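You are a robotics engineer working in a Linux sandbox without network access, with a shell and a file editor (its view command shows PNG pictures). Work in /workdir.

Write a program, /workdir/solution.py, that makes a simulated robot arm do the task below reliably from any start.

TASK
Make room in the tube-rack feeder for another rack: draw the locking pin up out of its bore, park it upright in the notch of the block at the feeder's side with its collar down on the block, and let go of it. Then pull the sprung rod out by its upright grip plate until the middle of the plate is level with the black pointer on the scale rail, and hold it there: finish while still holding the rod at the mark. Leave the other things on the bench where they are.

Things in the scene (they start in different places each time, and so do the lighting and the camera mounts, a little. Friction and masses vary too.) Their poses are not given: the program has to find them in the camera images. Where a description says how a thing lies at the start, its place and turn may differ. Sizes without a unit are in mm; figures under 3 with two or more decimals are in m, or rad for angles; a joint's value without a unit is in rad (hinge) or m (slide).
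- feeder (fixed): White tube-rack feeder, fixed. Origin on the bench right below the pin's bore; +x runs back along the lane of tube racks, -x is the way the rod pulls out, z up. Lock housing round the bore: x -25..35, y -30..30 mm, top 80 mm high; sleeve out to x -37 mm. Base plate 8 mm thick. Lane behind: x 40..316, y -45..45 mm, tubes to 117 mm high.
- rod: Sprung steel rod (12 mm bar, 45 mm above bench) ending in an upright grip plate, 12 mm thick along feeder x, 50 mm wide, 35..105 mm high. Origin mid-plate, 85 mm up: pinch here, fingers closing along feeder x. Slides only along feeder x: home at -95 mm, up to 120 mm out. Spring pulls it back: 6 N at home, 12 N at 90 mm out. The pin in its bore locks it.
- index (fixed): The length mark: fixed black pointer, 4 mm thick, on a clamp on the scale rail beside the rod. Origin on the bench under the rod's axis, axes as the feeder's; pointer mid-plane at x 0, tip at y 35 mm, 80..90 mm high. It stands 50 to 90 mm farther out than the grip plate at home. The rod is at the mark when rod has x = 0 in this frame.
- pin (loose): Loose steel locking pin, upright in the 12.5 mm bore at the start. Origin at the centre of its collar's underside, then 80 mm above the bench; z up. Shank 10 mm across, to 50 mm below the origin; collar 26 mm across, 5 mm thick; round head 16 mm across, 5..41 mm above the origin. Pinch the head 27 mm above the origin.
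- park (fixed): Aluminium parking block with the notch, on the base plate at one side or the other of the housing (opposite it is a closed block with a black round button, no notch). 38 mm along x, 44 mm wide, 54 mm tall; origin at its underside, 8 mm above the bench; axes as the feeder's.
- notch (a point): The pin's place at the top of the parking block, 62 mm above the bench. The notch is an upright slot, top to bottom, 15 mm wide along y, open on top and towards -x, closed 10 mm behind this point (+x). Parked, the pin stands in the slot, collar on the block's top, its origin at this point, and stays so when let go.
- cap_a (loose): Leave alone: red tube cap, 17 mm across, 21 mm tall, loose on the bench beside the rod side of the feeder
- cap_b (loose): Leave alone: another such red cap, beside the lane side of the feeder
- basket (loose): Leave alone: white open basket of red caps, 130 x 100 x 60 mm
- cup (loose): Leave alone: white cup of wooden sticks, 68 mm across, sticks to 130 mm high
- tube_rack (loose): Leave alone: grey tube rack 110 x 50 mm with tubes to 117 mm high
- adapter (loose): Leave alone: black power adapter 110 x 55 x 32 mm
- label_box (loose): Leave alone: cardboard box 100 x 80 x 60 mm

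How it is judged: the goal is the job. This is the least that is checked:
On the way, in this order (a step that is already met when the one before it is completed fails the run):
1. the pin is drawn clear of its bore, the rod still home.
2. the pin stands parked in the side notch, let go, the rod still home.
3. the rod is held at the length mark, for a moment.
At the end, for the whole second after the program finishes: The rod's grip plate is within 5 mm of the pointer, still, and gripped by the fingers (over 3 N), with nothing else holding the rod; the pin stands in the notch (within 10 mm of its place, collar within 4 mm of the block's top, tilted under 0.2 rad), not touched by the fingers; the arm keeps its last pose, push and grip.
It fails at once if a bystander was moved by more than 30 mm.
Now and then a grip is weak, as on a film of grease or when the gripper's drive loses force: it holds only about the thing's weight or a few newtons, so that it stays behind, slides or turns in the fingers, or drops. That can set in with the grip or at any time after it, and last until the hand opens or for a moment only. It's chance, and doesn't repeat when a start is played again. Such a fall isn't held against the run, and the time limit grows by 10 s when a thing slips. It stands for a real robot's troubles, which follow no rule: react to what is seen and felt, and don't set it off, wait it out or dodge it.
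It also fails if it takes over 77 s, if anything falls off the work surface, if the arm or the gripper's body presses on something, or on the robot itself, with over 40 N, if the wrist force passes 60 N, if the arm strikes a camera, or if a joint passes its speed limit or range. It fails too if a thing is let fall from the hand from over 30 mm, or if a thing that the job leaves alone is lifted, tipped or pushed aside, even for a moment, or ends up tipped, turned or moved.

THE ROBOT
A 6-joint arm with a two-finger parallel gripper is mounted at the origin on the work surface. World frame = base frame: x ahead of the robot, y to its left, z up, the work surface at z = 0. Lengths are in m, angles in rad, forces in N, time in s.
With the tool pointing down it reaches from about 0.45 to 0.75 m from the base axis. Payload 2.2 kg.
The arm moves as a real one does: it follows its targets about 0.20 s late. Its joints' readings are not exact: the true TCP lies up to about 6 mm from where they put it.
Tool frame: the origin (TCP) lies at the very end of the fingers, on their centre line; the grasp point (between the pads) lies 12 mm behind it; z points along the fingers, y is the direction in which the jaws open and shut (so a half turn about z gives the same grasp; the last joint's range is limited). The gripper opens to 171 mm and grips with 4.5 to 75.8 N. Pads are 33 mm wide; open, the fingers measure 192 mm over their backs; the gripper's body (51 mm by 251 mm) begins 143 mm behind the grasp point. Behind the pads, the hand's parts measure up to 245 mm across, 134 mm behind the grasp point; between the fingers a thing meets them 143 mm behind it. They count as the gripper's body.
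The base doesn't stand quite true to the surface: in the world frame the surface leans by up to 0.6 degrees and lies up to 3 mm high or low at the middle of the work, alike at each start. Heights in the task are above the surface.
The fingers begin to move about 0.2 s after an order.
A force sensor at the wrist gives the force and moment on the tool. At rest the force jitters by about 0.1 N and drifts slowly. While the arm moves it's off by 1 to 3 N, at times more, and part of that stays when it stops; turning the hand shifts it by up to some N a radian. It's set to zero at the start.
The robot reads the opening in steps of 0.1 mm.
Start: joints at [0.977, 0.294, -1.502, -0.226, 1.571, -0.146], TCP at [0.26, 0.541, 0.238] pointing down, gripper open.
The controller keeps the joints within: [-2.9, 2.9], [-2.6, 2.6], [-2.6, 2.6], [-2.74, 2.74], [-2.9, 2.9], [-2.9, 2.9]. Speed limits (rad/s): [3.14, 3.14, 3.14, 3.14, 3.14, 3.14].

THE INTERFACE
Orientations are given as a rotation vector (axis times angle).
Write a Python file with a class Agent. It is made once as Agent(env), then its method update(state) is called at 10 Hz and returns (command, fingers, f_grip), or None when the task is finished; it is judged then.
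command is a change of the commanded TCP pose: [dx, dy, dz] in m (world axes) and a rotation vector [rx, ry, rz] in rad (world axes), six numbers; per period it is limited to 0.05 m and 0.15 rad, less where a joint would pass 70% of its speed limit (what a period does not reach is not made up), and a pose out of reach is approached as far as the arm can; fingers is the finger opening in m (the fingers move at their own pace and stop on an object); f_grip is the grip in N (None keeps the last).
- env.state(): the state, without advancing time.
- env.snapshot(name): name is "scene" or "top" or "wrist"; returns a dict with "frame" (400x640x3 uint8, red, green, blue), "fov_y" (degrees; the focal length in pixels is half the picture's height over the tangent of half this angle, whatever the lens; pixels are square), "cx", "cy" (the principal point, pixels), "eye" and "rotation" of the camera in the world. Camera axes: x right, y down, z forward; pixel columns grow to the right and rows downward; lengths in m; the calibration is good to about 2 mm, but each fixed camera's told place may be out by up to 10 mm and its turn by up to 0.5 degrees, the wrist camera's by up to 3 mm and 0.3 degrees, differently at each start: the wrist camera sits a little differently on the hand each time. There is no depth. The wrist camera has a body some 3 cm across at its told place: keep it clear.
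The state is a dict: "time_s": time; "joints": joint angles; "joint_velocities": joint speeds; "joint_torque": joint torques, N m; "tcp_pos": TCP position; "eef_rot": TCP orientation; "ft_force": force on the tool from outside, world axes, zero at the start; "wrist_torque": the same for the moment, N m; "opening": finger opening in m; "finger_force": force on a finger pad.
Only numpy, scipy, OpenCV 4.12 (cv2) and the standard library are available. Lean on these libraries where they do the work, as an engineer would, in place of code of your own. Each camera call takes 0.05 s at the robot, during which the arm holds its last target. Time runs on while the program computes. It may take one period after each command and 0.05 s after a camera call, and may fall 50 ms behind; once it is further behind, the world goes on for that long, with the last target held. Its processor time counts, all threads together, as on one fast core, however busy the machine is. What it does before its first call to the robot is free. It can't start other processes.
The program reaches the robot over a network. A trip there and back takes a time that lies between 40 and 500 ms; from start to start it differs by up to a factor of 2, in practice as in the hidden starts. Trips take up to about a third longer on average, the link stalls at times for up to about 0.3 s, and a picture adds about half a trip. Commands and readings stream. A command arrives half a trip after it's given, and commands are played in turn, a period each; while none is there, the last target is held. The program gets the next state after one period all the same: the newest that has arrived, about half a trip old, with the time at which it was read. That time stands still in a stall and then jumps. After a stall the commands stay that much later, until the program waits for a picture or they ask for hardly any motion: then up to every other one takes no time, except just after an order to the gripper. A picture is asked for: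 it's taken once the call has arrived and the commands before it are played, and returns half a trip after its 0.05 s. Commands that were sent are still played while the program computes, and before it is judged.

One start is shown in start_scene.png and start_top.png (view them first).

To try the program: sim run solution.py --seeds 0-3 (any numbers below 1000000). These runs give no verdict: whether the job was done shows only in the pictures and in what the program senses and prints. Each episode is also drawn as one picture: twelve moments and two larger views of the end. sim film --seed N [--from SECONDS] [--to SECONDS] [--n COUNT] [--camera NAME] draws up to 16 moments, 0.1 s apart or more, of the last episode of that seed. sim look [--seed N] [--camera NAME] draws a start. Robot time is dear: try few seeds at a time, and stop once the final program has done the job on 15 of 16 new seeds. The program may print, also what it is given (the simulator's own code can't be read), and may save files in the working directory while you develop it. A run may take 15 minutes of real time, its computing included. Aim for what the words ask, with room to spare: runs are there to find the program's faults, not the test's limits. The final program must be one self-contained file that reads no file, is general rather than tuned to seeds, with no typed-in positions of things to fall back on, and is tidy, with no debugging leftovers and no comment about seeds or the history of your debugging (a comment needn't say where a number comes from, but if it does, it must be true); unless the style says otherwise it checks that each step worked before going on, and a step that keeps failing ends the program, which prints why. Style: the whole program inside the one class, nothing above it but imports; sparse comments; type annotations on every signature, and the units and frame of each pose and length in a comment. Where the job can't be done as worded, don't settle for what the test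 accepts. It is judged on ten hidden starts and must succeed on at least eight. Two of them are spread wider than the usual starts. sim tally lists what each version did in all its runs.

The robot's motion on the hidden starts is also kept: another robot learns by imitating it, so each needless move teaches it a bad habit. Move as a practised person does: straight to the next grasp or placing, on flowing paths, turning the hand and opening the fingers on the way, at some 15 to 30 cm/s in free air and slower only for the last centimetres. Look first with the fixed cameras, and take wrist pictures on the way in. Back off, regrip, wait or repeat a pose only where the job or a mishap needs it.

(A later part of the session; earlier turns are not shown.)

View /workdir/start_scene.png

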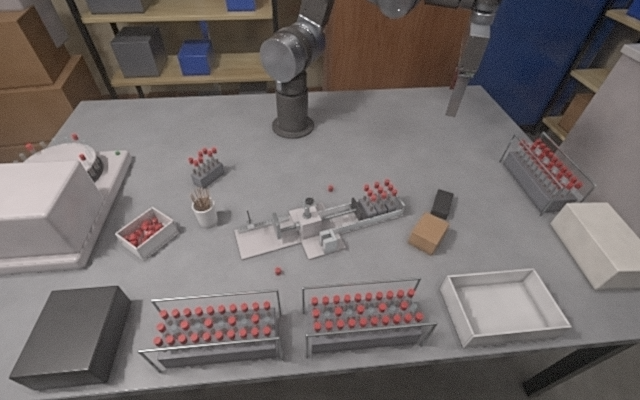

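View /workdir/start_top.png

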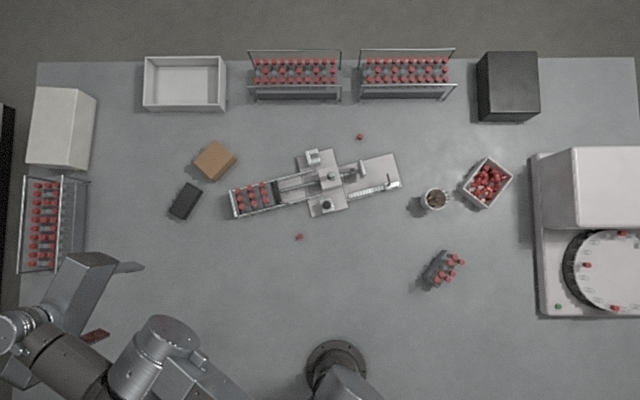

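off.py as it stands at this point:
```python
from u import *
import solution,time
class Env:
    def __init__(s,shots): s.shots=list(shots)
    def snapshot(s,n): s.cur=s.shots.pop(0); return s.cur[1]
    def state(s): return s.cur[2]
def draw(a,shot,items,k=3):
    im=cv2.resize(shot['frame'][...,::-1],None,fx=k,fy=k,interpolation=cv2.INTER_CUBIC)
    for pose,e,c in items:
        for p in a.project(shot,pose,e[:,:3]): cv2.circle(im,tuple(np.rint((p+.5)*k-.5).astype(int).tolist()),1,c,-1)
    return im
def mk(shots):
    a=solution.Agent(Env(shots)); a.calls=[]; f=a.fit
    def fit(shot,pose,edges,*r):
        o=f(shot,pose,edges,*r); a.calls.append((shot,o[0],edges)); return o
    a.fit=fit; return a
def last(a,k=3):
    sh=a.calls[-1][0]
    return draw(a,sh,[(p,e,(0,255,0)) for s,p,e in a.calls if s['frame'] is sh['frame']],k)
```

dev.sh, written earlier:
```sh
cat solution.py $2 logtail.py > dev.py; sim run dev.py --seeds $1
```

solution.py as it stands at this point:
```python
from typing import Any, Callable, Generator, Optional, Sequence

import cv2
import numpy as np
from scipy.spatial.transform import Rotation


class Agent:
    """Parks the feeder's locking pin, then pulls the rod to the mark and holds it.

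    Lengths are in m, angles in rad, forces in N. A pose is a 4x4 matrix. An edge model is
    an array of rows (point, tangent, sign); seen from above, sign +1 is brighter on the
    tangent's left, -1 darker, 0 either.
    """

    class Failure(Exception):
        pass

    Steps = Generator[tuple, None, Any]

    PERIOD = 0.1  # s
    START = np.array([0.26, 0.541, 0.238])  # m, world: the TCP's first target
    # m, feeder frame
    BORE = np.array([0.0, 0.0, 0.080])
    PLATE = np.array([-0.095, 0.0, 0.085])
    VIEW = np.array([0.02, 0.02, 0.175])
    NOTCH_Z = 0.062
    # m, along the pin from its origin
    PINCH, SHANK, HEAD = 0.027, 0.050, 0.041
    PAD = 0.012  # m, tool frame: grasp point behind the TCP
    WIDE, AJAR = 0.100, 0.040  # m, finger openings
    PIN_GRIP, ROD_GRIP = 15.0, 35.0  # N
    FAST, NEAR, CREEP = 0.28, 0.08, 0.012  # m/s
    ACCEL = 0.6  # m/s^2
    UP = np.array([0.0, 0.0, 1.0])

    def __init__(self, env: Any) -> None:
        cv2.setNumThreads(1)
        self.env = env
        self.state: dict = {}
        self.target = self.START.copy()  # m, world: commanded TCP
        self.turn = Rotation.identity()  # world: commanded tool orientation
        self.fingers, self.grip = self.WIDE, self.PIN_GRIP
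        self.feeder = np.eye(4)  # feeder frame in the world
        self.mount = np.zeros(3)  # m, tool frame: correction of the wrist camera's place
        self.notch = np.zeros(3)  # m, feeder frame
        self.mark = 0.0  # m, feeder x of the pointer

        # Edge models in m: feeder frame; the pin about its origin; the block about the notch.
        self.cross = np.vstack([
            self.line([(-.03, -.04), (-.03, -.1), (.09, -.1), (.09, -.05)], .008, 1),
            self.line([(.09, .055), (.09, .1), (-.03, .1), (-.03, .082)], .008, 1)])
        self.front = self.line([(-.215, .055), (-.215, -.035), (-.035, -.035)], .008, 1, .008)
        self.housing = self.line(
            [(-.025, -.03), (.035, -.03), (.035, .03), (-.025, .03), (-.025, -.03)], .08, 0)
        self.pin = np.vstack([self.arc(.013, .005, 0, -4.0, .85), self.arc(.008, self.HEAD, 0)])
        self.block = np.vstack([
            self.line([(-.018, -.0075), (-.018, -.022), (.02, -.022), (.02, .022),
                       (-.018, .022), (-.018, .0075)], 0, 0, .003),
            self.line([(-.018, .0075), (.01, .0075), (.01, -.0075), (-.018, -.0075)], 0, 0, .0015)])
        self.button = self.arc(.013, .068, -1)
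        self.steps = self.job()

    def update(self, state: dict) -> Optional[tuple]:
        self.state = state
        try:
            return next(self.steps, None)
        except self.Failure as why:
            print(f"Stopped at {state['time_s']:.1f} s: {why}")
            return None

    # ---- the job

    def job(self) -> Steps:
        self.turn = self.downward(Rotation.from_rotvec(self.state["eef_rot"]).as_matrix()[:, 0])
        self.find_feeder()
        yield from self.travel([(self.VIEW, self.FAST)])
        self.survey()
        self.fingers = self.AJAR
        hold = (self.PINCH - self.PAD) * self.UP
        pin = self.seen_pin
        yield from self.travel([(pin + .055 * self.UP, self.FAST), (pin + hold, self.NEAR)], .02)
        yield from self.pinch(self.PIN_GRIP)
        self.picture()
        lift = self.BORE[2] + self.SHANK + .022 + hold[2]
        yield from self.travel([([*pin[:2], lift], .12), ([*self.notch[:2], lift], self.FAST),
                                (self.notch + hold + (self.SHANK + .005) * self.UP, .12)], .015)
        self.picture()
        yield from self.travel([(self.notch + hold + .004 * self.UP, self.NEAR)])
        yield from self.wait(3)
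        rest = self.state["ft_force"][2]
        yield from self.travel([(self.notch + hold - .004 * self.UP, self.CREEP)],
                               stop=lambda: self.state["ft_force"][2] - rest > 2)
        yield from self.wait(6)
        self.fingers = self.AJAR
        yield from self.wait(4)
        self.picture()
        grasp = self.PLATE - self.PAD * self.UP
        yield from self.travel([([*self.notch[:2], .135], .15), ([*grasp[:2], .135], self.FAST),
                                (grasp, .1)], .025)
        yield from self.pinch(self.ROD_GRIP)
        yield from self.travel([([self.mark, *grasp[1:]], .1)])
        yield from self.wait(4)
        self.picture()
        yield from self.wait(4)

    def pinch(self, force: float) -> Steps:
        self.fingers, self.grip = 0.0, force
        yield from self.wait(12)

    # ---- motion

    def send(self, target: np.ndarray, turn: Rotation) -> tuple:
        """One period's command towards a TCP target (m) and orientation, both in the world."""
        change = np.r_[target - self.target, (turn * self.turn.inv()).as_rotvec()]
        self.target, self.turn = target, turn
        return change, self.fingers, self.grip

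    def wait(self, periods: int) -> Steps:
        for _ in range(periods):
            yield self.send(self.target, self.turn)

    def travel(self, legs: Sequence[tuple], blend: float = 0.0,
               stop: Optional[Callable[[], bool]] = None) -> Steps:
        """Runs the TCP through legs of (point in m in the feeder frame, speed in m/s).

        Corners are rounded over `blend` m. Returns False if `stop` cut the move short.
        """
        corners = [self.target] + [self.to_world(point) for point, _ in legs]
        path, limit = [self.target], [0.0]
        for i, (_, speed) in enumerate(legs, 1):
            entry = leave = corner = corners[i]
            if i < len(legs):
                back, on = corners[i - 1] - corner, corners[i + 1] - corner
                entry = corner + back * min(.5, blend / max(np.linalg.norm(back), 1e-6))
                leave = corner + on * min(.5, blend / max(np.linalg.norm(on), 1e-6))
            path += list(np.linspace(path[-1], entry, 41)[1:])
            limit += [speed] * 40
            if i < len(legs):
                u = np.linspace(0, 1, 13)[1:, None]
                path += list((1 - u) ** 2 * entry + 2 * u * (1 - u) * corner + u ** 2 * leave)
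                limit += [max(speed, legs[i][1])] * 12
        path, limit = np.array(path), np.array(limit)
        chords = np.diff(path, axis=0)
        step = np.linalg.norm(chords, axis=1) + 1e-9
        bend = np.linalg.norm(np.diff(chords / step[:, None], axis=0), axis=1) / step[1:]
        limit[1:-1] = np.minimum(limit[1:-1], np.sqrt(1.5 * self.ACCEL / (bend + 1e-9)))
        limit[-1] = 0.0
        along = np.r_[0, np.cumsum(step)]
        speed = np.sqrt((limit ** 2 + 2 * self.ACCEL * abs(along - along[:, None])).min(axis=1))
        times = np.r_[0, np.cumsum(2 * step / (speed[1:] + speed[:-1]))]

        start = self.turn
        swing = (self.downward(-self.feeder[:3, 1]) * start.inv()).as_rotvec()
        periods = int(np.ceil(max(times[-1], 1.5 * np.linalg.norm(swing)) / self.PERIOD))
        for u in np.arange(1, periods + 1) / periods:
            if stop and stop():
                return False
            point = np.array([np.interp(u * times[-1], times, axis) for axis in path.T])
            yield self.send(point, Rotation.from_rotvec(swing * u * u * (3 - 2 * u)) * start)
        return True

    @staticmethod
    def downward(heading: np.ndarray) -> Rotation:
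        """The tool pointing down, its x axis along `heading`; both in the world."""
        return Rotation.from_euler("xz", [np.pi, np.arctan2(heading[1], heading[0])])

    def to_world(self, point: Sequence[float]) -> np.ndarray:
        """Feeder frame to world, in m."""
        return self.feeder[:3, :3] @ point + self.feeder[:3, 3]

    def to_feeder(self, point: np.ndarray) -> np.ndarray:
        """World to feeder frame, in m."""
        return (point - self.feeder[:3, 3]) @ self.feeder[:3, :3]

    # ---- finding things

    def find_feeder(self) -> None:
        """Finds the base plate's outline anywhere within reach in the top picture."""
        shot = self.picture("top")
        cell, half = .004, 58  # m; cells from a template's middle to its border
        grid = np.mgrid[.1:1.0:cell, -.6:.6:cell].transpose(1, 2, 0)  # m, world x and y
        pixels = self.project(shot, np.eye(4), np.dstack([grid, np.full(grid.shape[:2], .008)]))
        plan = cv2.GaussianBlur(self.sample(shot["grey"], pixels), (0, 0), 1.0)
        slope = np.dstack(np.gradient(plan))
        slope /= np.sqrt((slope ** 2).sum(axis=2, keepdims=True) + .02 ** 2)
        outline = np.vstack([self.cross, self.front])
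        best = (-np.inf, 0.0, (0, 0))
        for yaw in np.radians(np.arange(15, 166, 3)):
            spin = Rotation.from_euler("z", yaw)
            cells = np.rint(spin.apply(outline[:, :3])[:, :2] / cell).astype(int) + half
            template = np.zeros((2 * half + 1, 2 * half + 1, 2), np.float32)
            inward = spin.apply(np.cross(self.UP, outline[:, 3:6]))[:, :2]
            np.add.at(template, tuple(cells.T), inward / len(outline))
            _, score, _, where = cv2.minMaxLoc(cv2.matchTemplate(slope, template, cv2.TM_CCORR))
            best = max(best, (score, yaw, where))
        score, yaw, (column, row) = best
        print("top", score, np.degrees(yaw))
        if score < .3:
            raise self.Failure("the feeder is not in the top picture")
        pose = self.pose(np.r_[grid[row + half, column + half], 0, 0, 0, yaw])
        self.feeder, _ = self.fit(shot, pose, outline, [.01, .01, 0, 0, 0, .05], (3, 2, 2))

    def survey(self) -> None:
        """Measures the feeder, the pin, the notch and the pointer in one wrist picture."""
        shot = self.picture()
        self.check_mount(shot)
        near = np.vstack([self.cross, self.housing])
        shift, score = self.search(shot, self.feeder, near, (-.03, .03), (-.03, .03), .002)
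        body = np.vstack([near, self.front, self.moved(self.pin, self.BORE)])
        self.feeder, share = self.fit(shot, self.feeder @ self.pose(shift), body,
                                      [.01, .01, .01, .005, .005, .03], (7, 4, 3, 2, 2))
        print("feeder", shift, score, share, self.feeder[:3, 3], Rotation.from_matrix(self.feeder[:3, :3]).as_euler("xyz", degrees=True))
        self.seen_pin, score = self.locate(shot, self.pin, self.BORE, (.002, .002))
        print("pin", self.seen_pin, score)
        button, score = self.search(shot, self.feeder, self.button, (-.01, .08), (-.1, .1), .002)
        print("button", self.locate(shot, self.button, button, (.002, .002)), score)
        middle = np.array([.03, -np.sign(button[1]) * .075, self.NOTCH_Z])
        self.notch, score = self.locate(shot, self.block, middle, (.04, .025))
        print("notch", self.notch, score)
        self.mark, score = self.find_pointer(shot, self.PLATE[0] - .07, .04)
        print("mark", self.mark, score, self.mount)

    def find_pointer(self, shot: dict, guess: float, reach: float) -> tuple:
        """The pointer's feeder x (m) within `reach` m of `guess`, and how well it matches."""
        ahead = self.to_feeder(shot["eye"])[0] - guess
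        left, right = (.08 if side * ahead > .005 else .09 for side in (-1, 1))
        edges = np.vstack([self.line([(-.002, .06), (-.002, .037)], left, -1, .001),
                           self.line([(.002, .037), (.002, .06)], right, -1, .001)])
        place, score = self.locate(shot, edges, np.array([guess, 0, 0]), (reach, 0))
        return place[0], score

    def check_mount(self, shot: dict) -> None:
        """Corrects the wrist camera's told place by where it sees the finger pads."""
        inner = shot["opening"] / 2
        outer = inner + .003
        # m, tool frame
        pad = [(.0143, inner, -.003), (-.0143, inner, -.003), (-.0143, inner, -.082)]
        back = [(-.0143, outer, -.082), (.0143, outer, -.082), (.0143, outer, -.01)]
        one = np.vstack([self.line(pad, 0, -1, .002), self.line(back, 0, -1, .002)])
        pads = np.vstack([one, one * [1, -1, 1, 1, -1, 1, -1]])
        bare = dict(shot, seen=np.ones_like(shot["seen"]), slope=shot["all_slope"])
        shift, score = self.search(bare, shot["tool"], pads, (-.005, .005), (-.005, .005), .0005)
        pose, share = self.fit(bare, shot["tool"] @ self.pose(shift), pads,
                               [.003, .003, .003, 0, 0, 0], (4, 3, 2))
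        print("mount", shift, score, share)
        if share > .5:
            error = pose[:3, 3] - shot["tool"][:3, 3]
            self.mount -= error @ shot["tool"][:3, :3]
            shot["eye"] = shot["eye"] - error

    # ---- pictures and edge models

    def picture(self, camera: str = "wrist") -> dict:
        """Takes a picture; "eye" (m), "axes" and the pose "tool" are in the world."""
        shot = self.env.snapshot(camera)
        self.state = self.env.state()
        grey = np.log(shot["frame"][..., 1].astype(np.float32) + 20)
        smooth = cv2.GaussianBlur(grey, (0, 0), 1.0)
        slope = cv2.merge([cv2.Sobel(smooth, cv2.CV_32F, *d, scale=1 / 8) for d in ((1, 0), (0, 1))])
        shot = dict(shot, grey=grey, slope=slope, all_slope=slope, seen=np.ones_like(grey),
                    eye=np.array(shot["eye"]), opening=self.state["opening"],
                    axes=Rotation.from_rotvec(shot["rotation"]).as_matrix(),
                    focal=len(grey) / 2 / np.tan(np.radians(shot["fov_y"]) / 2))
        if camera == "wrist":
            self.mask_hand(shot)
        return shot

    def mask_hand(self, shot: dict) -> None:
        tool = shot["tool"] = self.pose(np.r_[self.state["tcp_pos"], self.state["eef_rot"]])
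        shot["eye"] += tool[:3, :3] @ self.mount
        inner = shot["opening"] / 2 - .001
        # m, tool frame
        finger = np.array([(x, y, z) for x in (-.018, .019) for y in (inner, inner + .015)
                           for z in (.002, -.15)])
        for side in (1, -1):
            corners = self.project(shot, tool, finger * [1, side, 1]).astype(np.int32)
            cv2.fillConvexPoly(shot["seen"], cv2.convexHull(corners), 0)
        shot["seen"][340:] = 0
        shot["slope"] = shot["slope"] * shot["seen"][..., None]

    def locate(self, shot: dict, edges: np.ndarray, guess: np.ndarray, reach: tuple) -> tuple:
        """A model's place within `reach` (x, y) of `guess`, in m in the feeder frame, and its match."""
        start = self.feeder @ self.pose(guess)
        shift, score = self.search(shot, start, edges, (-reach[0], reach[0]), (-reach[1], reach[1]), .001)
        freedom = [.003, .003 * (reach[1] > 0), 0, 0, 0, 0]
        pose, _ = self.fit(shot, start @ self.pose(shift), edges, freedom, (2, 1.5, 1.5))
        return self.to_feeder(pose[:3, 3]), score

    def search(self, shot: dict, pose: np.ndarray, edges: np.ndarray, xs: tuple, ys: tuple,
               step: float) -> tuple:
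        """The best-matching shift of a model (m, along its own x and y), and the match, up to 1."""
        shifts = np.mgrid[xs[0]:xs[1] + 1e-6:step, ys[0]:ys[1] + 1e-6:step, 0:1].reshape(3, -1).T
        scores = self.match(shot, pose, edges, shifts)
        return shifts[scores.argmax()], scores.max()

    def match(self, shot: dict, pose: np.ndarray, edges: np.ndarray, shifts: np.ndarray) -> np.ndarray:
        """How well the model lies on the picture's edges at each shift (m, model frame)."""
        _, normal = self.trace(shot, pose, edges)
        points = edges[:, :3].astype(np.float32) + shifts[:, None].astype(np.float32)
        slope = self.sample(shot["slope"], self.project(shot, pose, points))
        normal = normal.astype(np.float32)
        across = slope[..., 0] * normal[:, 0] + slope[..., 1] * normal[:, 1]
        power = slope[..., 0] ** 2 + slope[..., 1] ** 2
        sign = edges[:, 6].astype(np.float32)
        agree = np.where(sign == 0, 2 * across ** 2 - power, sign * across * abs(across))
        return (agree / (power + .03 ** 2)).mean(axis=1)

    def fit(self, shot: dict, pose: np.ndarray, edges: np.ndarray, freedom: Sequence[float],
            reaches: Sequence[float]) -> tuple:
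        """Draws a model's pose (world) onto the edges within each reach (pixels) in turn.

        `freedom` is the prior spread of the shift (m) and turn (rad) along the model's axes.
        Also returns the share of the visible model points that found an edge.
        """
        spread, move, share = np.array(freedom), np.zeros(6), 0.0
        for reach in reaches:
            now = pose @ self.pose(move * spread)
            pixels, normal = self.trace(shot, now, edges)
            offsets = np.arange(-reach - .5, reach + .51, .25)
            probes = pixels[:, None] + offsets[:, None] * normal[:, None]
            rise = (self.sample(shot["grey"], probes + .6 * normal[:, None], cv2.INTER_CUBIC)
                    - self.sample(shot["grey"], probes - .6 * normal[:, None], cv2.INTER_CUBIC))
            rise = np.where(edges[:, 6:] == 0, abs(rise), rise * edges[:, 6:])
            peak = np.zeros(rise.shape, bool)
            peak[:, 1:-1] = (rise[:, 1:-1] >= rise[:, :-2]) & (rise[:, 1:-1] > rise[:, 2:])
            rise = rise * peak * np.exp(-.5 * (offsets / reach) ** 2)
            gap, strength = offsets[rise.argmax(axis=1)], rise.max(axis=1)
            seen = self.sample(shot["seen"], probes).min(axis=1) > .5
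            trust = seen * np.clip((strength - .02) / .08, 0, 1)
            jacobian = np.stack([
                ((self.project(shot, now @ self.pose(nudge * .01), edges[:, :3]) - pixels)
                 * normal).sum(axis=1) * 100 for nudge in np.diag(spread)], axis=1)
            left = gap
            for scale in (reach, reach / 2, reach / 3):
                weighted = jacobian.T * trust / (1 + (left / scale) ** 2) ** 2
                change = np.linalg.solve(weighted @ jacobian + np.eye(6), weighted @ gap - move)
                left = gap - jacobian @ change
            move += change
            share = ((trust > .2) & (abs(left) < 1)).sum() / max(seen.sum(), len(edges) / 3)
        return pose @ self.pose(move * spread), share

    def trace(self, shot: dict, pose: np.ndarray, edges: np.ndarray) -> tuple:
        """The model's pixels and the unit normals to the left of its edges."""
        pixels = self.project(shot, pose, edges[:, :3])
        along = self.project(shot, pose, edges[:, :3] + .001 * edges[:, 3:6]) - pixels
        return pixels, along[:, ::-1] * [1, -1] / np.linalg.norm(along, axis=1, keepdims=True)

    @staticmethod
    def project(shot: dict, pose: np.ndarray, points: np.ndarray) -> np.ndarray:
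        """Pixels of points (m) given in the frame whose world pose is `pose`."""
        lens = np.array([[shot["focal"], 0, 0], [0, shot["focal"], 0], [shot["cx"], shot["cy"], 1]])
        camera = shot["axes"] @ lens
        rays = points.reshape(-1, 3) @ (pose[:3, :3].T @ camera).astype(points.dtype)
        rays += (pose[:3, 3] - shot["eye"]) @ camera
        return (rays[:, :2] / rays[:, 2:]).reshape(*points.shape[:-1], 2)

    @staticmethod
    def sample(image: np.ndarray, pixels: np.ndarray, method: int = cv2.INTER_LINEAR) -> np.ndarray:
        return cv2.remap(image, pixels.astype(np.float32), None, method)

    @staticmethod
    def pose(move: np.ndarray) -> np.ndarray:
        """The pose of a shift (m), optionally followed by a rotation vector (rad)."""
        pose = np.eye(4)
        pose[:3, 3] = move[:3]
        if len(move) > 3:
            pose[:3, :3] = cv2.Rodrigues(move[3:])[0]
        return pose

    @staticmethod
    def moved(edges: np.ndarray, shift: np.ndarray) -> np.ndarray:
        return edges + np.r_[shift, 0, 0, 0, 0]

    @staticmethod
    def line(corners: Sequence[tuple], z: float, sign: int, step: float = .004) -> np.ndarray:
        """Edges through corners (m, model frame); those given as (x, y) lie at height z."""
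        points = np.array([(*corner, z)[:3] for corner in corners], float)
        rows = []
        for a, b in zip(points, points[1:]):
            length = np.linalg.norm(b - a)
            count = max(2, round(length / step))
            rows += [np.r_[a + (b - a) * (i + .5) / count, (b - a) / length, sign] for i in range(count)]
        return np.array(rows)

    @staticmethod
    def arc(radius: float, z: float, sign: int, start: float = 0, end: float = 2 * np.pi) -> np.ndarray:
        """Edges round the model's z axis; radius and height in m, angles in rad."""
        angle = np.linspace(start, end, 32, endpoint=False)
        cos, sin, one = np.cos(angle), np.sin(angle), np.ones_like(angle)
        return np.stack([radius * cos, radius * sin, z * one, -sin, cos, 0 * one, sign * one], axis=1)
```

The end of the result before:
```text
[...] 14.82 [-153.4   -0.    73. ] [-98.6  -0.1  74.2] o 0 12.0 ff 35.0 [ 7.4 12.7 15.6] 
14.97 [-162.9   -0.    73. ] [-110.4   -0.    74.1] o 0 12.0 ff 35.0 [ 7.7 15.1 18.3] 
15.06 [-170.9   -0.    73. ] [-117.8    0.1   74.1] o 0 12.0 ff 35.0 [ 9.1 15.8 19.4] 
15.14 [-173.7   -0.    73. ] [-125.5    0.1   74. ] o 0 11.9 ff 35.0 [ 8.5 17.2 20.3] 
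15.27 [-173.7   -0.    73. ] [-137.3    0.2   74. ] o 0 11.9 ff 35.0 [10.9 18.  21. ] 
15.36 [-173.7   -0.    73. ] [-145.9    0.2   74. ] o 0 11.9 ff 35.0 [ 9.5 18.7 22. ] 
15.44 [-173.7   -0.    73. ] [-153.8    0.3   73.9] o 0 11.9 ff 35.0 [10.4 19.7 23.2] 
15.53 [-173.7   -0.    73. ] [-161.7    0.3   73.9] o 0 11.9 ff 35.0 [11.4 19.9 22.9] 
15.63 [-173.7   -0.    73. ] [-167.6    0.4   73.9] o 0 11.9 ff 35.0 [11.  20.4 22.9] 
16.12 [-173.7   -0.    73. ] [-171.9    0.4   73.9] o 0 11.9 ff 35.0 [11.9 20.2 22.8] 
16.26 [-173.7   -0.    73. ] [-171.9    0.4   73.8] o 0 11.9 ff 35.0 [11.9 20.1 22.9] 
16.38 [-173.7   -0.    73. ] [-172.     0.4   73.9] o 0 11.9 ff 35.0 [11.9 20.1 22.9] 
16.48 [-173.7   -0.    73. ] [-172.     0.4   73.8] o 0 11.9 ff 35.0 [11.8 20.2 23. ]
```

```bash
cd /workdir; cat > sh.py <<'E'
from off import *
import sys
S,L=pickle.load(open(sys.argv[1] if len(sys.argv[1])>4 else sorted(glob.glob('d/r_*'))[int(sys.argv[1])],'rb'))
Z=[cv2.resize(d['frame'][120:370,170:470,::-1],None,fx=2.5,fy=2.5,interpolation=cv2.INTER_CUBIC) for n,d,st in S[2:]]
Z+=[Z[0]*0]*(len(Z)%2)
cv2.imwrite('m.png',np.vstack([np.hstack(Z[i:i+2]) for i in range(0,len(Z),2)]))
a=mk(S); a.find_feeder(); a.survey(); cv2.imwrite('d/a.png',last(a,2))
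for n,d,st in S[1:]:
    r=R.from_rotvec(st['eef_rot']); print(st['time_s'],r.inv().apply(d['eye']-st['tcp_pos']),(r.inv()*R.from_rotvec(d['rotation'])).as_rotvec(),st['joint_velocities'])
E
python3 sh.py -1
```

View /workdir/d/a.png

View /workdir/m.png

View /workdir/pics/film_2_1.png

```text
top 0.8495949506759644 108.0
mount [ 0.001 -0.005  0.   ] 0.26935875 0.3125
feeder [-0.016  0.002  0.   ] 0.58791214 0.7992277992277992 [ 0.5435  0.1228 -0.0059] [  0.2481  -0.1232 109.5893]
pin [-0.0008  0.0003  0.08  ] 0.4095224
button (array([ 0.032 , -0.0771, -0.    ]), np.float32(0.9041978)) 0.8345498
notch [0.0362 0.0789 0.062 ] 0.7192208
mark -0.17366415966872417 0.91395754 [0. 0. 0.]
3.0583 [ 0.0716 -0.0087 -0.2402] [-0.1667 -0.1637  1.5524] [-0.0744  0.055   0.0326 -0.0169  0.0021 -0.0168]
5.7833 [ 0.0741  0.0014 -0.2386] [-0.1661 -0.1652  1.5656] [-0.0001  0.0001 -0.0002  0.0008  0.0003 -0.0003]
7.825 [ 0.0747  0.0016 -0.2479] [-0.1648 -0.1631  1.5652] [ 0.0007  0.0718 -0.0461 -0.1252  0.0014  0.0027]
11.1667 [ 0.0741  0.0015 -0.2386] [-0.1661 -0.165   1.5658] [ 0.0043  0.0013 -0.004   0.0039  0.003  -0.0002]
16.075 [ 0.0741  0.0012 -0.2386] [-0.1661 -0.1652  1.5657] [-0.0002 -0.0002  0.0014  0.0012  0.0001 -0.0006]
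```

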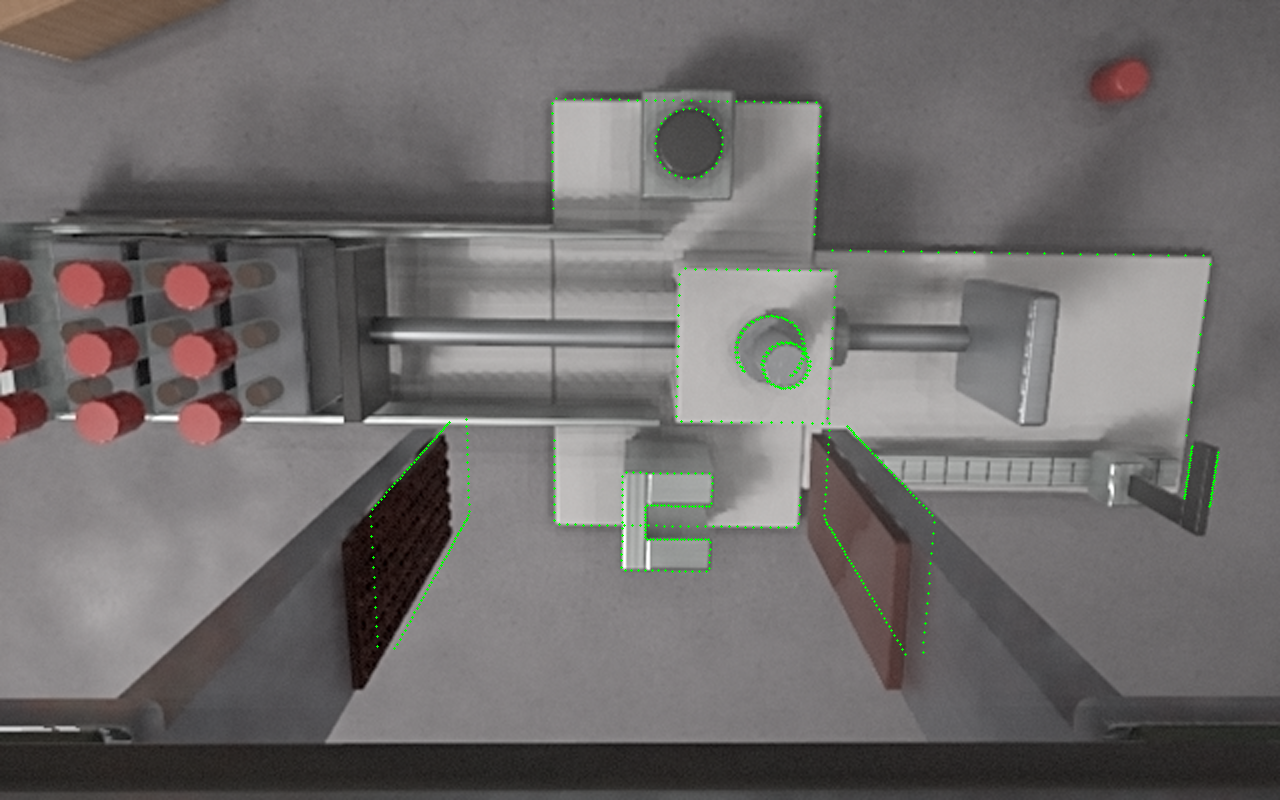

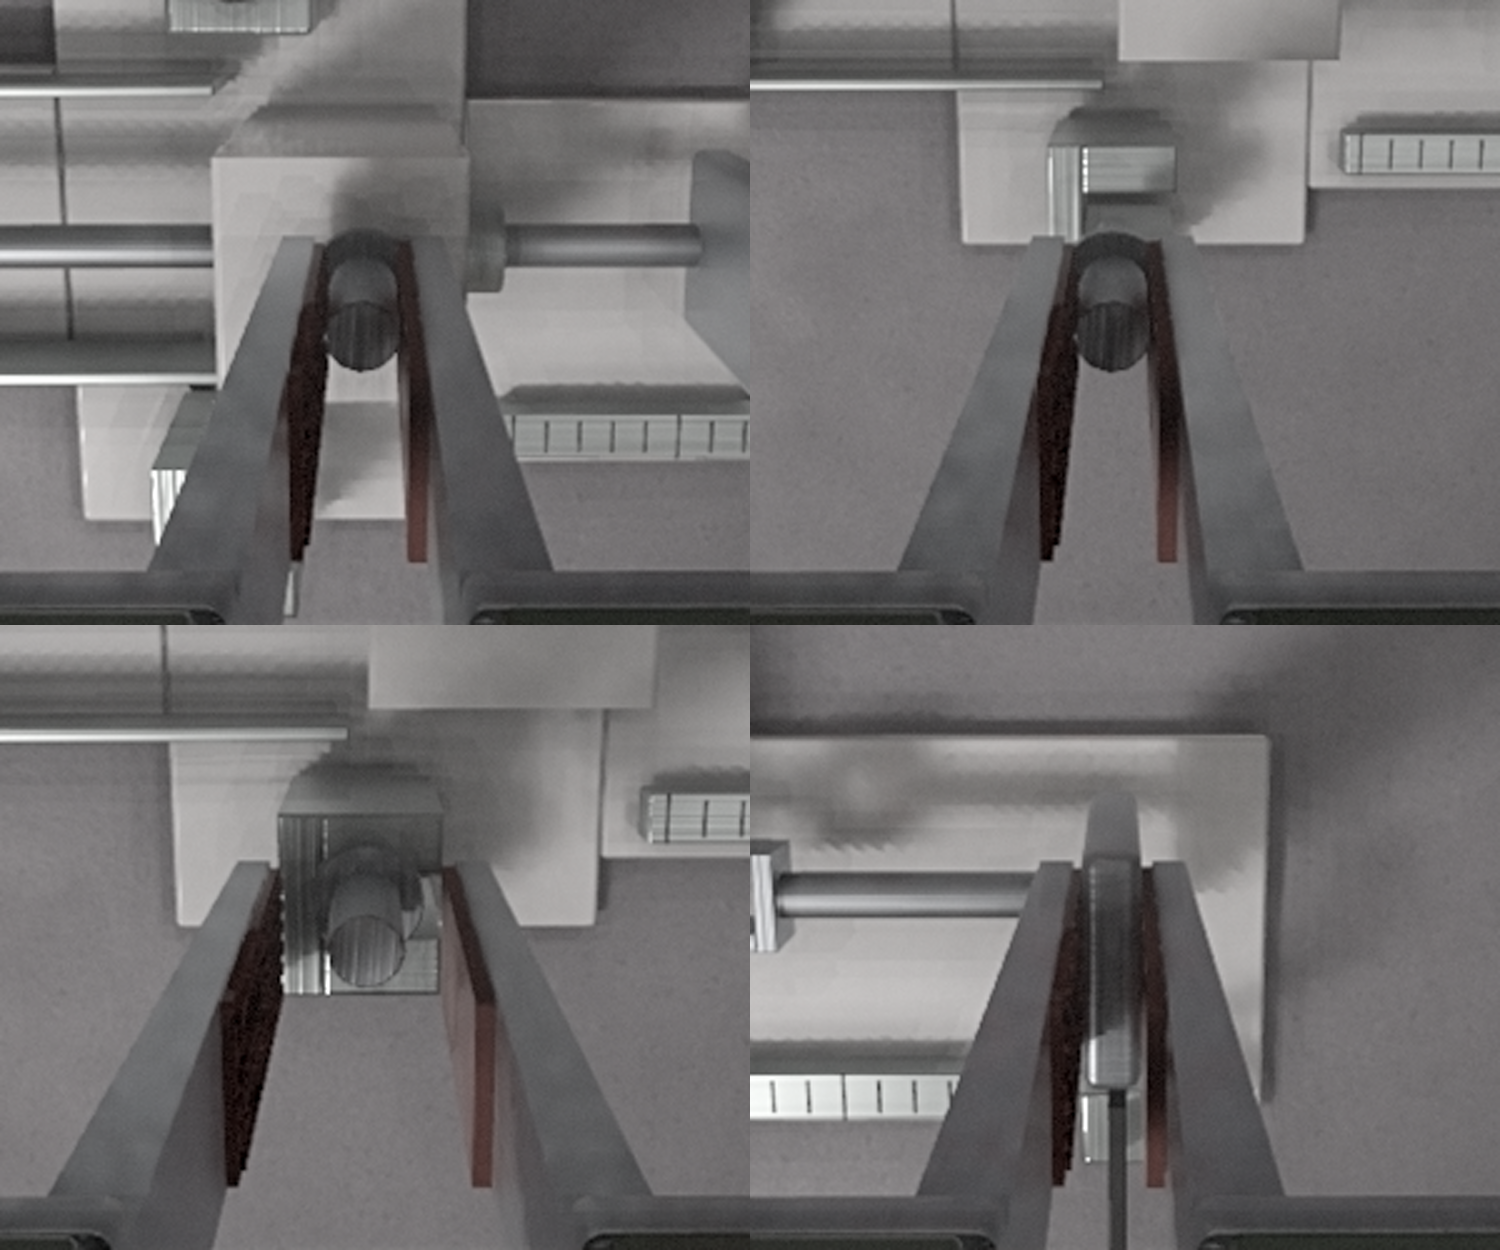

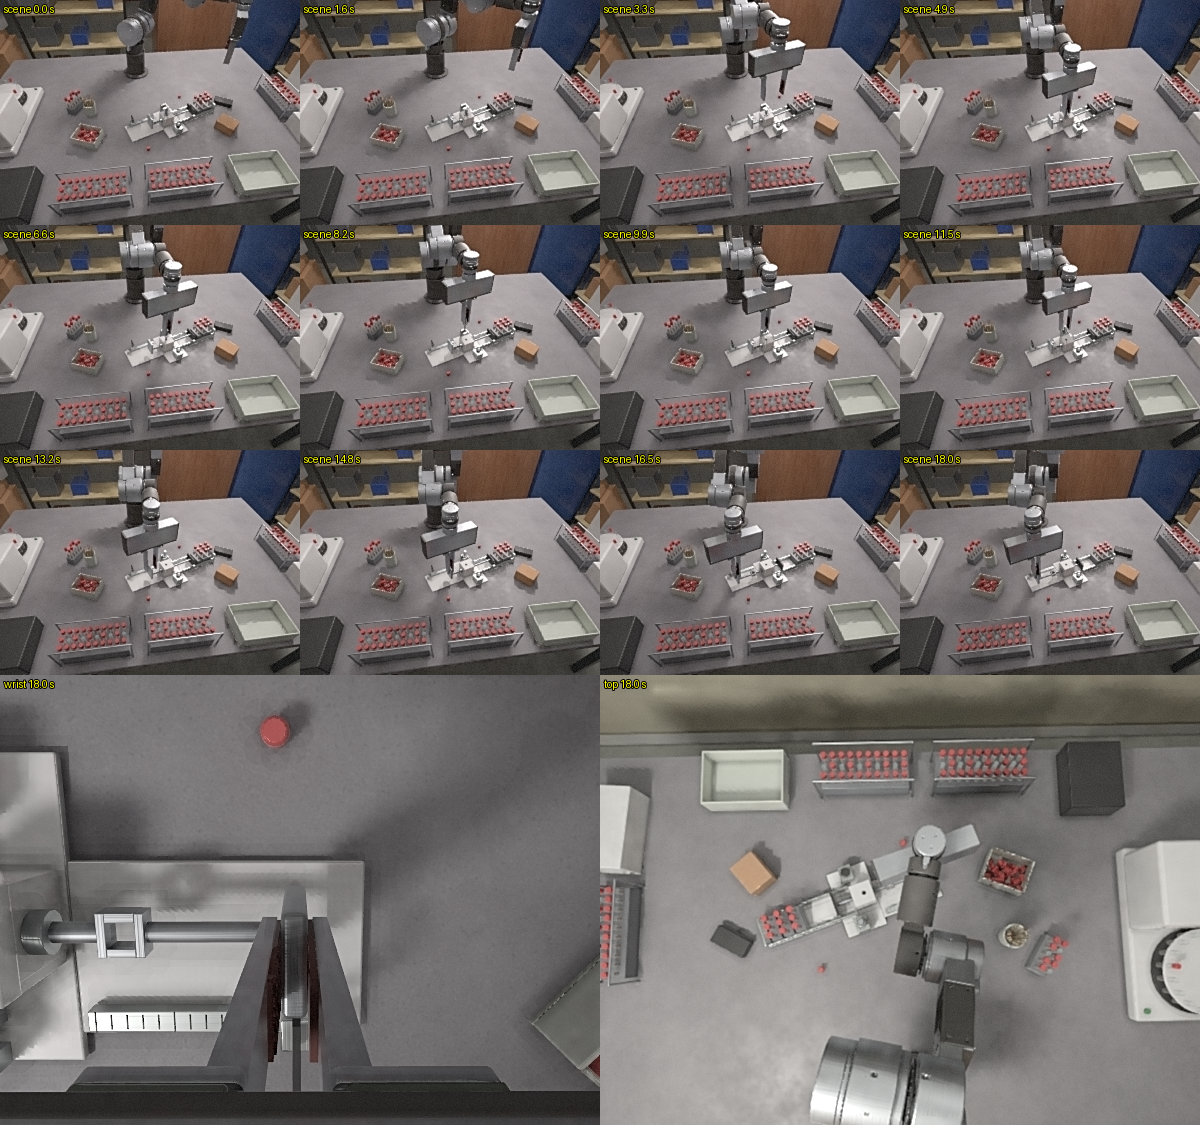

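```bash
cd /workdir; python3 - <<'E'
s=open('solution.py').read()
def sub(a,b,new):
    global s
    i=s.index(a); j=s.index(b,i); s=s[:i]+new+s[j:]
def rep(a,b):
    global s
    assert s.count(a)==1,a; s=s.replace(a,b)
sub('    PERIOD = 0.1','    def __init__','''    PERIOD = 0.1  # s
    TRIES = 4
    UP = np.array([0.0, 0.0, 1.0])
    START = np.array([0.26, 0.541, 0.238])  # m, world: the TCP's first target
    # tool frame: the wrist camera's told place (m) and rotation vector (rad)
    CAMERA = np.array([0.07405, 0.00135, -0.2386, -0.1661, -0.1651, 1.5656])
    PAD = 0.012  # m, tool frame: the grasp point lies this far behind the TCP
    # m, feeder frame
    BORE = np.array([0.0, 0.0, 0.080])
    PLATE = np.array([-0.095, 0.0, 0.085])
    VIEW = np.array([0.01, 0.03, 0.175])  # TCP place that shows pin, notch and pointer
    NOTCH_Z = 0.062
    PINCH, SHANK, HEAD = 0.027, 0.050, 0.041  # m, along the pin from its origin
    HEAD_WIDTH, PLATE_WIDTH = 0.016, 0.012  # m, between the fingers
    WIDE, AJAR = 0.110, 0.038  # m, finger openings
    PIN_GRIP, ROD_GRIP = 12.0, 35.0  # N
    FAST, BRISK, SLOW = 0.28, 0.14, 0.025  # m/s
    ACCEL = 0.6  # m/s^2

''')
rep('''        self.mount = np.zeros(3)''','''        self.idle = np.zeros(3)  # N, world: the force reading with a free hand
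        self.mount = np.zeros(3)''')
sub('        self.pin = np.vstack','        self.block =','')
sub('    # ---- the job','    # ---- motion','''    # ---- the job

    def job(self) -> Steps:
        self.turn = self.downward(Rotation.from_rotvec(self.state["eef_rot"]).as_matrix()[:, 0])
        self.find_feeder()
        yield from self.park_pin()
        yield from self.pull_rod()

    def park_pin(self) -> Steps:
        for _ in range(self.TRIES):
            shot = yield from self.survey()
            if self.find_pin(shot, self.notch) is not None:
                return
            pin = self.find_pin(shot, self.BORE)
            if pin is None:
                raise self.Failure("the pin stands neither in its bore nor in the notch")
            if (yield from self.carry_pin(pin)) and (yield from self.leave_pin()):
                return
            print(f"{self.state['time_s']:.1f} s: the pin is not parked; looking for it")
        raise self.Failure("the pin could not be parked")

    def carry_pin(self, pin: np.ndarray) -> Steps:
        """Takes the pin from its place (m, feeder frame) to the notch. True once it is seated."""
        grasp = pin + (self.PINCH - self.PAD) * self.UP
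        yield from self.pinch(grasp, .04, self.HEAD_WIDTH, self.PIN_GRIP)
        seat = self.notch + (self.tcp() - pin) * [0, 1, 1]
        # High enough to clear the housing even if the head has slid to the fingertips.
        lift = (self.SHANK + .035) * self.UP
        legs = [(grasp + lift, .2), ([*seat[:2], (grasp + lift)[2]], self.FAST)]
        for aside in (0, .003, -.003, .006, -.006):
            goal = seat + [0, aside, 0]
            legs += [(goal + (self.SHANK + .004) * self.UP, .2),
                     (goal + (self.SHANK - .012) * self.UP, self.SLOW),
                     (goal + .005 * self.UP, .08), (goal - .001 * self.UP, self.SLOW)]
            yield from self.travel(legs, .015, stop=lambda: self.lost_pin() or self.blocked(seat))
            if not self.blocked(seat):
                yield from self.wait(8, lambda: self.lost_pin() or self.blocked(seat)
                                     or self.tcp()[2] < seat[2] + .001)
            if self.lost_pin():
                return False
            height = self.tcp()[2] - seat[2]
            if height < self.SHANK - .015:
                if self.blocked(seat):
                    yield from self.travel([(self.tcp(), self.BRISK)])
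                return True
            print(f"{self.state['time_s']:.1f} s: the shank met the block's top")
            clear = self.tcp() + .006 * self.UP
            yield from self.travel([(clear, self.BRISK)])
            yield from self.wait(10, lambda: not self.blocked(seat))
            legs = []
        raise self.Failure("the pin does not go into the notch")

    def lost_pin(self) -> bool:
        return self.state["opening"] < self.HEAD_WIDTH / 2

    def blocked(self, seat: np.ndarray) -> bool:
        """Whether something bears the pin up, with the TCP above `seat` (m, feeder frame)."""
        return np.linalg.norm((self.tcp() - seat)[:2]) < .01 and self.load()[2] > 5

    def leave_pin(self) -> Steps:
        """Lets go and heads for the grip plate. True if the pin is then seen in the notch."""
        self.fingers = self.AJAR
        yield from self.wait(2)
        above = self.aim() * [1, 1, 0] + .15 * self.UP
        look = (.2 * self.notch + .8 * self.PLATE) * [1, 1, 0] + .15 * self.UP
        yield from self.travel([(above, .2), (look, self.FAST)], .035)
        shot = self.picture()
        self.align(shot, .006)
        return self.find_pin(shot, self.notch) is not None

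    def pull_rod(self) -> Steps:
        home = self.PLATE - self.PAD * self.UP
        for _ in range(self.TRIES):
            yield from self.pinch(home, .05, self.PLATE_WIDTH, self.ROD_GRIP)
            if (yield from self.hold_at_mark()):
                return
            print(f"{self.state['time_s']:.1f} s: the grip on the rod gave way; taking it again")
            yield from self.slide(home[0], lambda: False)
            self.fingers = self.AJAR
            yield from self.wait(12, lambda: abs(self.state["opening"] - self.AJAR) < .003)
        raise self.Failure("the grip on the rod keeps giving way")

    def hold_at_mark(self) -> Steps:
        """Pulls the plate level with the pointer. False if the grip gives way."""
        def weak() -> bool:
            return not self.holds(self.PLATE_WIDTH)

        # The arm yields by about a millimetre and a half to the spring.
        goal = self.mark - .0015
        self.target_from = self.tcp()
        yield self.send(self.to_world(self.tcp()), self.turn)
        for _ in range(self.TRIES):
            yield from self.slide(goal, weak)
            yield from self.wait(4, weak)
            if weak():
                return False
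            shot = self.picture()
            mark, score = self.find_pointer(shot, self.mark, .006)
            print("final", mark, score, self.tcp(), self.load())
            if score > .4:
                self.mark = mark
            error = self.tcp()[0] - self.mark
            if weak():
                return False
            if abs(error) < .002:
                print(f"Holding the plate {error * 1000:+.1f} mm from the pointer"
                      f" with {self.state['finger_force']:.0f} N")
                return True
            goal -= error
        raise self.Failure("the plate does not come level with the pointer")

    def pinch(self, grasp: np.ndarray, clearance: float, width: float, force: float) -> Steps:
        """Comes down from `clearance` m above the TCP place `grasp` (m, feeder frame) and grips."""
        self.fingers = self.AJAR
        legs = [(grasp + clearance * self.UP, self.FAST)] * bool(self.aim()[2] > grasp[2] + .01)
        yield from self.travel(legs + [(grasp + .015 * self.UP, self.BRISK)] * len(legs)
                               + [(grasp, .07)], .02)
        self.idle = np.array(self.state["ft_force"])
        for _ in range(self.TRIES):
            self.fingers, self.grip = 0.0, force
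            if (yield from self.wait(18, lambda: self.holds(width))):
                return
            print(f"{self.state['time_s']:.1f} s: no firm grip; closing again")
            self.fingers = self.AJAR
            yield from self.wait(12, lambda: self.state["opening"] > self.AJAR - .008)
        raise self.Failure(f"no firm grip on the {width * 1000:.0f} mm part")

    def holds(self, width: float) -> bool:
        """Whether the fingers press as ordered on something `width` m thick."""
        return abs(self.state["opening"] - width) < .002 and self.state["finger_force"] > self.grip / 2

''')
rep("        self.target_from = self.tcp()\n","")
sub('    def wait(','    def travel(','''    def wait(self, periods: int, until: Callable[[], bool] = bool) -> Steps:
        """Holds the target. True if `until` came about within that many periods."""
        for _ in range(periods):
            if until():
                return True
            yield self.send(self.target, self.turn)
        return until()

    def slide(self, goal: float, stop: Callable[[], bool]) -> Steps:
        """Moves the TCP along the rod to feeder x `goal` (m), giving way to side loads."""
        start = self.aim()[0]
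        periods = 3 + int(abs(goal - start) / .09 / self.PERIOD)
        for u in np.arange(1, periods + 1) / periods:
            if stop():
                return
            load = self.load()
            point = self.aim() + 6e-6 * (load - np.clip(load, -2, 2))
            point[0] = start + (goal - start) * u * u * (3 - 2 * u)
            yield self.send(self.to_world(point), self.turn)

''')
rep("stop: Optional[Callable[[], bool]] = None) -> Steps:","stop: Callable[[], bool] = bool) -> Steps:")
rep("            if stop and stop():\n                return False","            if stop():\n                return")
rep("u * u * (3 - 2 * u)) * start)\n        return True\n","u * u * (3 - 2 * u)) * start)\n")
rep("Returns False if `stop` cut the move short.","The move ends early when `stop` says so.")
rep("limit += [max(speed, legs[i][1])] * 12","limit += [speed] * 6 + [legs[i][1]] * 6")
rep('''    def to_world(''','''    def tcp(self) -> np.ndarray:
        """The TCP as last read, in m in the feeder frame."""
        return self.to_feeder(self.state["tcp_pos"])

    def aim(self) -> np.ndarray:
        """The commanded TCP, in m in the feeder frame."""
        return self.to_feeder(self.target)

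    def load(self) -> np.ndarray:
        """The force on the tool, in N in the feeder frame."""
        return (self.state["ft_force"] - self.idle) @ self.feeder[:3, :3]

    def to_world(''')
sub('    def survey(','    def find_pointer','''    def survey(self) -> Steps:
        """Measures the feeder, the notch and the pointer in a wrist picture, and returns it."""
        for _ in range(self.TRIES):
            self.fingers = self.WIDE
            legs = [(self.VIEW, self.FAST)]
            if self.aim()[2] < .14:
                yield from self.wait(2)
                legs.insert(0, (self.aim() * [1, 1, 0] + self.VIEW * self.UP, self.BRISK))
            yield from self.travel(legs, .03)
            yield from self.wait(15, lambda: self.state["opening"] > self.WIDE - .003)
            shot = self.picture()
            self.check_mount(shot)
            if not self.align(shot, .03):
                continue
            button, found = self.search(shot, self.feeder, self.button, (0, .07), (-.1, .1), .002)
            middle = np.array([.035, -np.sign(button[1]) * .075, self.NOTCH_Z])
            self.notch, notched = self.locate(shot, self.block, middle, (.03, .02))
            self.mark, marked = self.find_pointer(shot, self.PLATE[0] - .07, .035)
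            print("button", button, found, "notch", self.notch, notched, "mark", self.mark, marked)
            if min(found, notched, marked) > .35:
                return shot
        raise self.Failure("the feeder, its notch or its pointer is not clear in the wrist picture")

    def align(self, shot: dict, reach: float) -> bool:
        """Refines the feeder's pose, which may be out by `reach` m. False if it doesn't match."""
        near = np.vstack([self.cross, self.housing])
        shift, score = self.search(shot, self.feeder, near, (-reach, reach), (-reach, reach), .002)
        pose, share = self.fit(shot, self.feeder @ self.pose(shift), np.vstack([near, self.front]),
                               np.array([1, 1, 1, .4, .4, 3]) * reach / 3, (6, 4, 3, 2, 2))
        print("align", shift, score, share, self.to_feeder(pose[:3, 3]), Rotation.from_matrix(pose[:3, :3]).as_euler("xyz", degrees=True))
        if share > .5:
            self.feeder = pose
        return share > .5

    def find_pin(self, shot: dict, place: np.ndarray) -> Optional[np.ndarray]:
        """The pin's origin if it stands at about `place`; both in m in the feeder frame."""
        x, y, _ = self.to_feeder(shot["eye"]) - place
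        facing = np.arctan2(y, x)
        side = .008 * np.array([-np.sin(facing), np.cos(facing)])
        edges = np.vstack([self.arc(.013, .005, 0, facing - 2.2, facing + 2.2), self.arc(.008, self.HEAD, 0)]
                          + [self.line([(*s, .008), (*s, .038)], 0, 0, .005) for s in (side, -side)])
        pin, score = self.locate(shot, edges, place, (.004, .003))
        print("pin", place, pin - place, score)
        return pin if score > .25 else None

''')
rep('''        print("mount", shift, score, share)
        if share > .5:''','''        print("mount", score, (pose[:3, 3] - shot["tool"][:3, 3]) @ shot["tool"][:3, :3])
        if score > .45:''')
rep('''        tool = shot["tool"] = self.pose(np.r_[self.state["tcp_pos"], self.state["eef_rot"]])
''','''        camera = self.pose(np.r_[shot["eye"], shot["rotation"]])
        tool = shot["tool"] = camera @ np.linalg.inv(self.pose(self.CAMERA))
''')
sub('    @staticmethod\n    def moved','    @staticmethod\n    def line','')
rep("        self.steps = self.job()","        self.steps = self.job()\n        np.set_printoptions(precision=4, suppress=True)")
open('solution.py','w').write(s)
E
sh dev.sh 3-5
```

```text
seed 3: ran (15.8 s, 0.24 s of it while the program computed)
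  peaks (forces smoothed over 0.04 s; joint_speed as a share of its limit): {'wrist_N': 17.77, 'joint_speed': 0.22}
  printed:
    top 0.8422280550003052 93.0
    mount 0.78684676 [ 0.      0.0005 -0.0003]
    align [0.004 0.004 0.   ] 0.48345175 0.8615384615384616 [ 0.003   0.0041 -0.0058] [ 0.0814 -0.175  92.6849]
    button [0.038 0.074 0.   ] 0.9115292 notch [ 0.0338 -0.0784  0.062 ] 0.7479667 mark -0.18234274657253044 0.9720047
    pin [ 0.0338 -0.0784  0.062 ] [-0.0011  0.0032 -0.    ] 0.15379962
    pin [0.   0.   0.08] [ 0.0002 -0.0006 -0.    ] 0.43648553
    align [0. 0. 0.] 0.5672338 0.9530201342281879 [0.0003 0.0005 0.0003] [ 0.0852 -0.1742 92.6684]
    pin [ 0.0338 -0.0784  0.062 ] [0.0001 0.0012 0.    ] 0.42727846
    final -0.180810482581627 0.66688085 [-0.1794  0.0002  0.0737] [12.0835  8.4884 10.1432]
    Holding the plate +1.4 mm from the pointer with 35 N
    /workdir/d/r_1799218237774.pkl
seed 4: ran (16.03 s, 0.24 s of it while the program computed)
  peaks (forces smoothed over 0.04 s; joint_speed as a share of its limit): {'wrist_N': 10.96, 'joint_speed': 0.19}
  printed:
    top 0.7867617607116699 69.0
    mount 0.9102984 [0.0008 0.001  0.0019]
    align [-0.002 -0.006  0.   ] 0.20002365 0.8666666666666667 [-0.0021 -0.0056 -0.0078] [ 0.2623 -0.0776 69.8131]
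    button [ 0.034 -0.076  0.   ] 0.9549548 notch [0.0423 0.0785 0.062 ] 0.74976313 mark -0.16157667510631984 0.9522803
    pin [0.0423 0.0785 0.062 ] [-0.0015  0.003   0.    ] 0.22021565
    pin [0.   0.   0.08] [-0.0002 -0.0003 -0.    ] 0.5547817
    align [0. 0. 0.] 0.50747776 0.7797619047619048 [ 0.0005  0.0012 -0.0003] [ 0.2656 -0.0701 69.797 ]
    pin [0.0423 0.0785 0.062 ] [-0.0001  0.0008  0.    ] 0.40525177
    final -0.16042089583227329 0.7627581 [-0.1585  0.0004  0.0738] [10.9699  2.854   2.2851]
    Holding the plate +2.0 mm from the pointer with 35 N
    /workdir/d/r_1799218237774.pkl
seed 5: ran (16.37 s, 0.24 s of it while the program computed)
  peaks (forces smoothed over 0.04 s; joint_speed as a share of its limit): {'wrist_N': 13.0, 'joint_speed': 0.27}
  printed:
    top 0.8307747840881348 78.0
    mount 0.8396005 [0.002  0.0012 0.0022]
    align [-0.004  0.     0.   ] 0.53640777 0.882051282051282 [-0.0046  0.0004 -0.0051] [ 0.0945 -0.0312 78.9635]
    button [0.026 0.074 0.   ] 0.8758123 notch [ 0.0338 -0.0782  0.062 ] 0.782828 mark -0.1840358933922898 0.9445548
    pin [ 0.0338 -0.0782  0.062 ] [ 0.0006 -0.0026  0.    ] 0.15482658
    pin [0.   0.   0.08] [ 0.0001 -0.0002  0.    ] 0.6960852
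    align [0. 0. 0.] 0.62115675 0.9305555555555556 [ 0.0002  0.0006 -0.0004] [ 0.0994 -0.0306 78.9541]
    pin [ 0.0338 -0.0782  0.062 ] [-0.0004  0.      0.    ] 0.38094354
    final -0.18214267901007664 0.80710304 [-0.181   0.0004  0.0738] [11.1789 -3.6481 -2.5704]
    Holding the plate +1.1 mm from the pointer with 35 N
    /workdir/d/r_1799218237774.pkl
seed 3 drawn, picture: /workdir/pics/film_5_3.png
seed 4 drawn, picture: /workdir/pics/film_5_4.png
seed 5 drawn, picture: /workdir/pics/film_5_5.png
3 run
```

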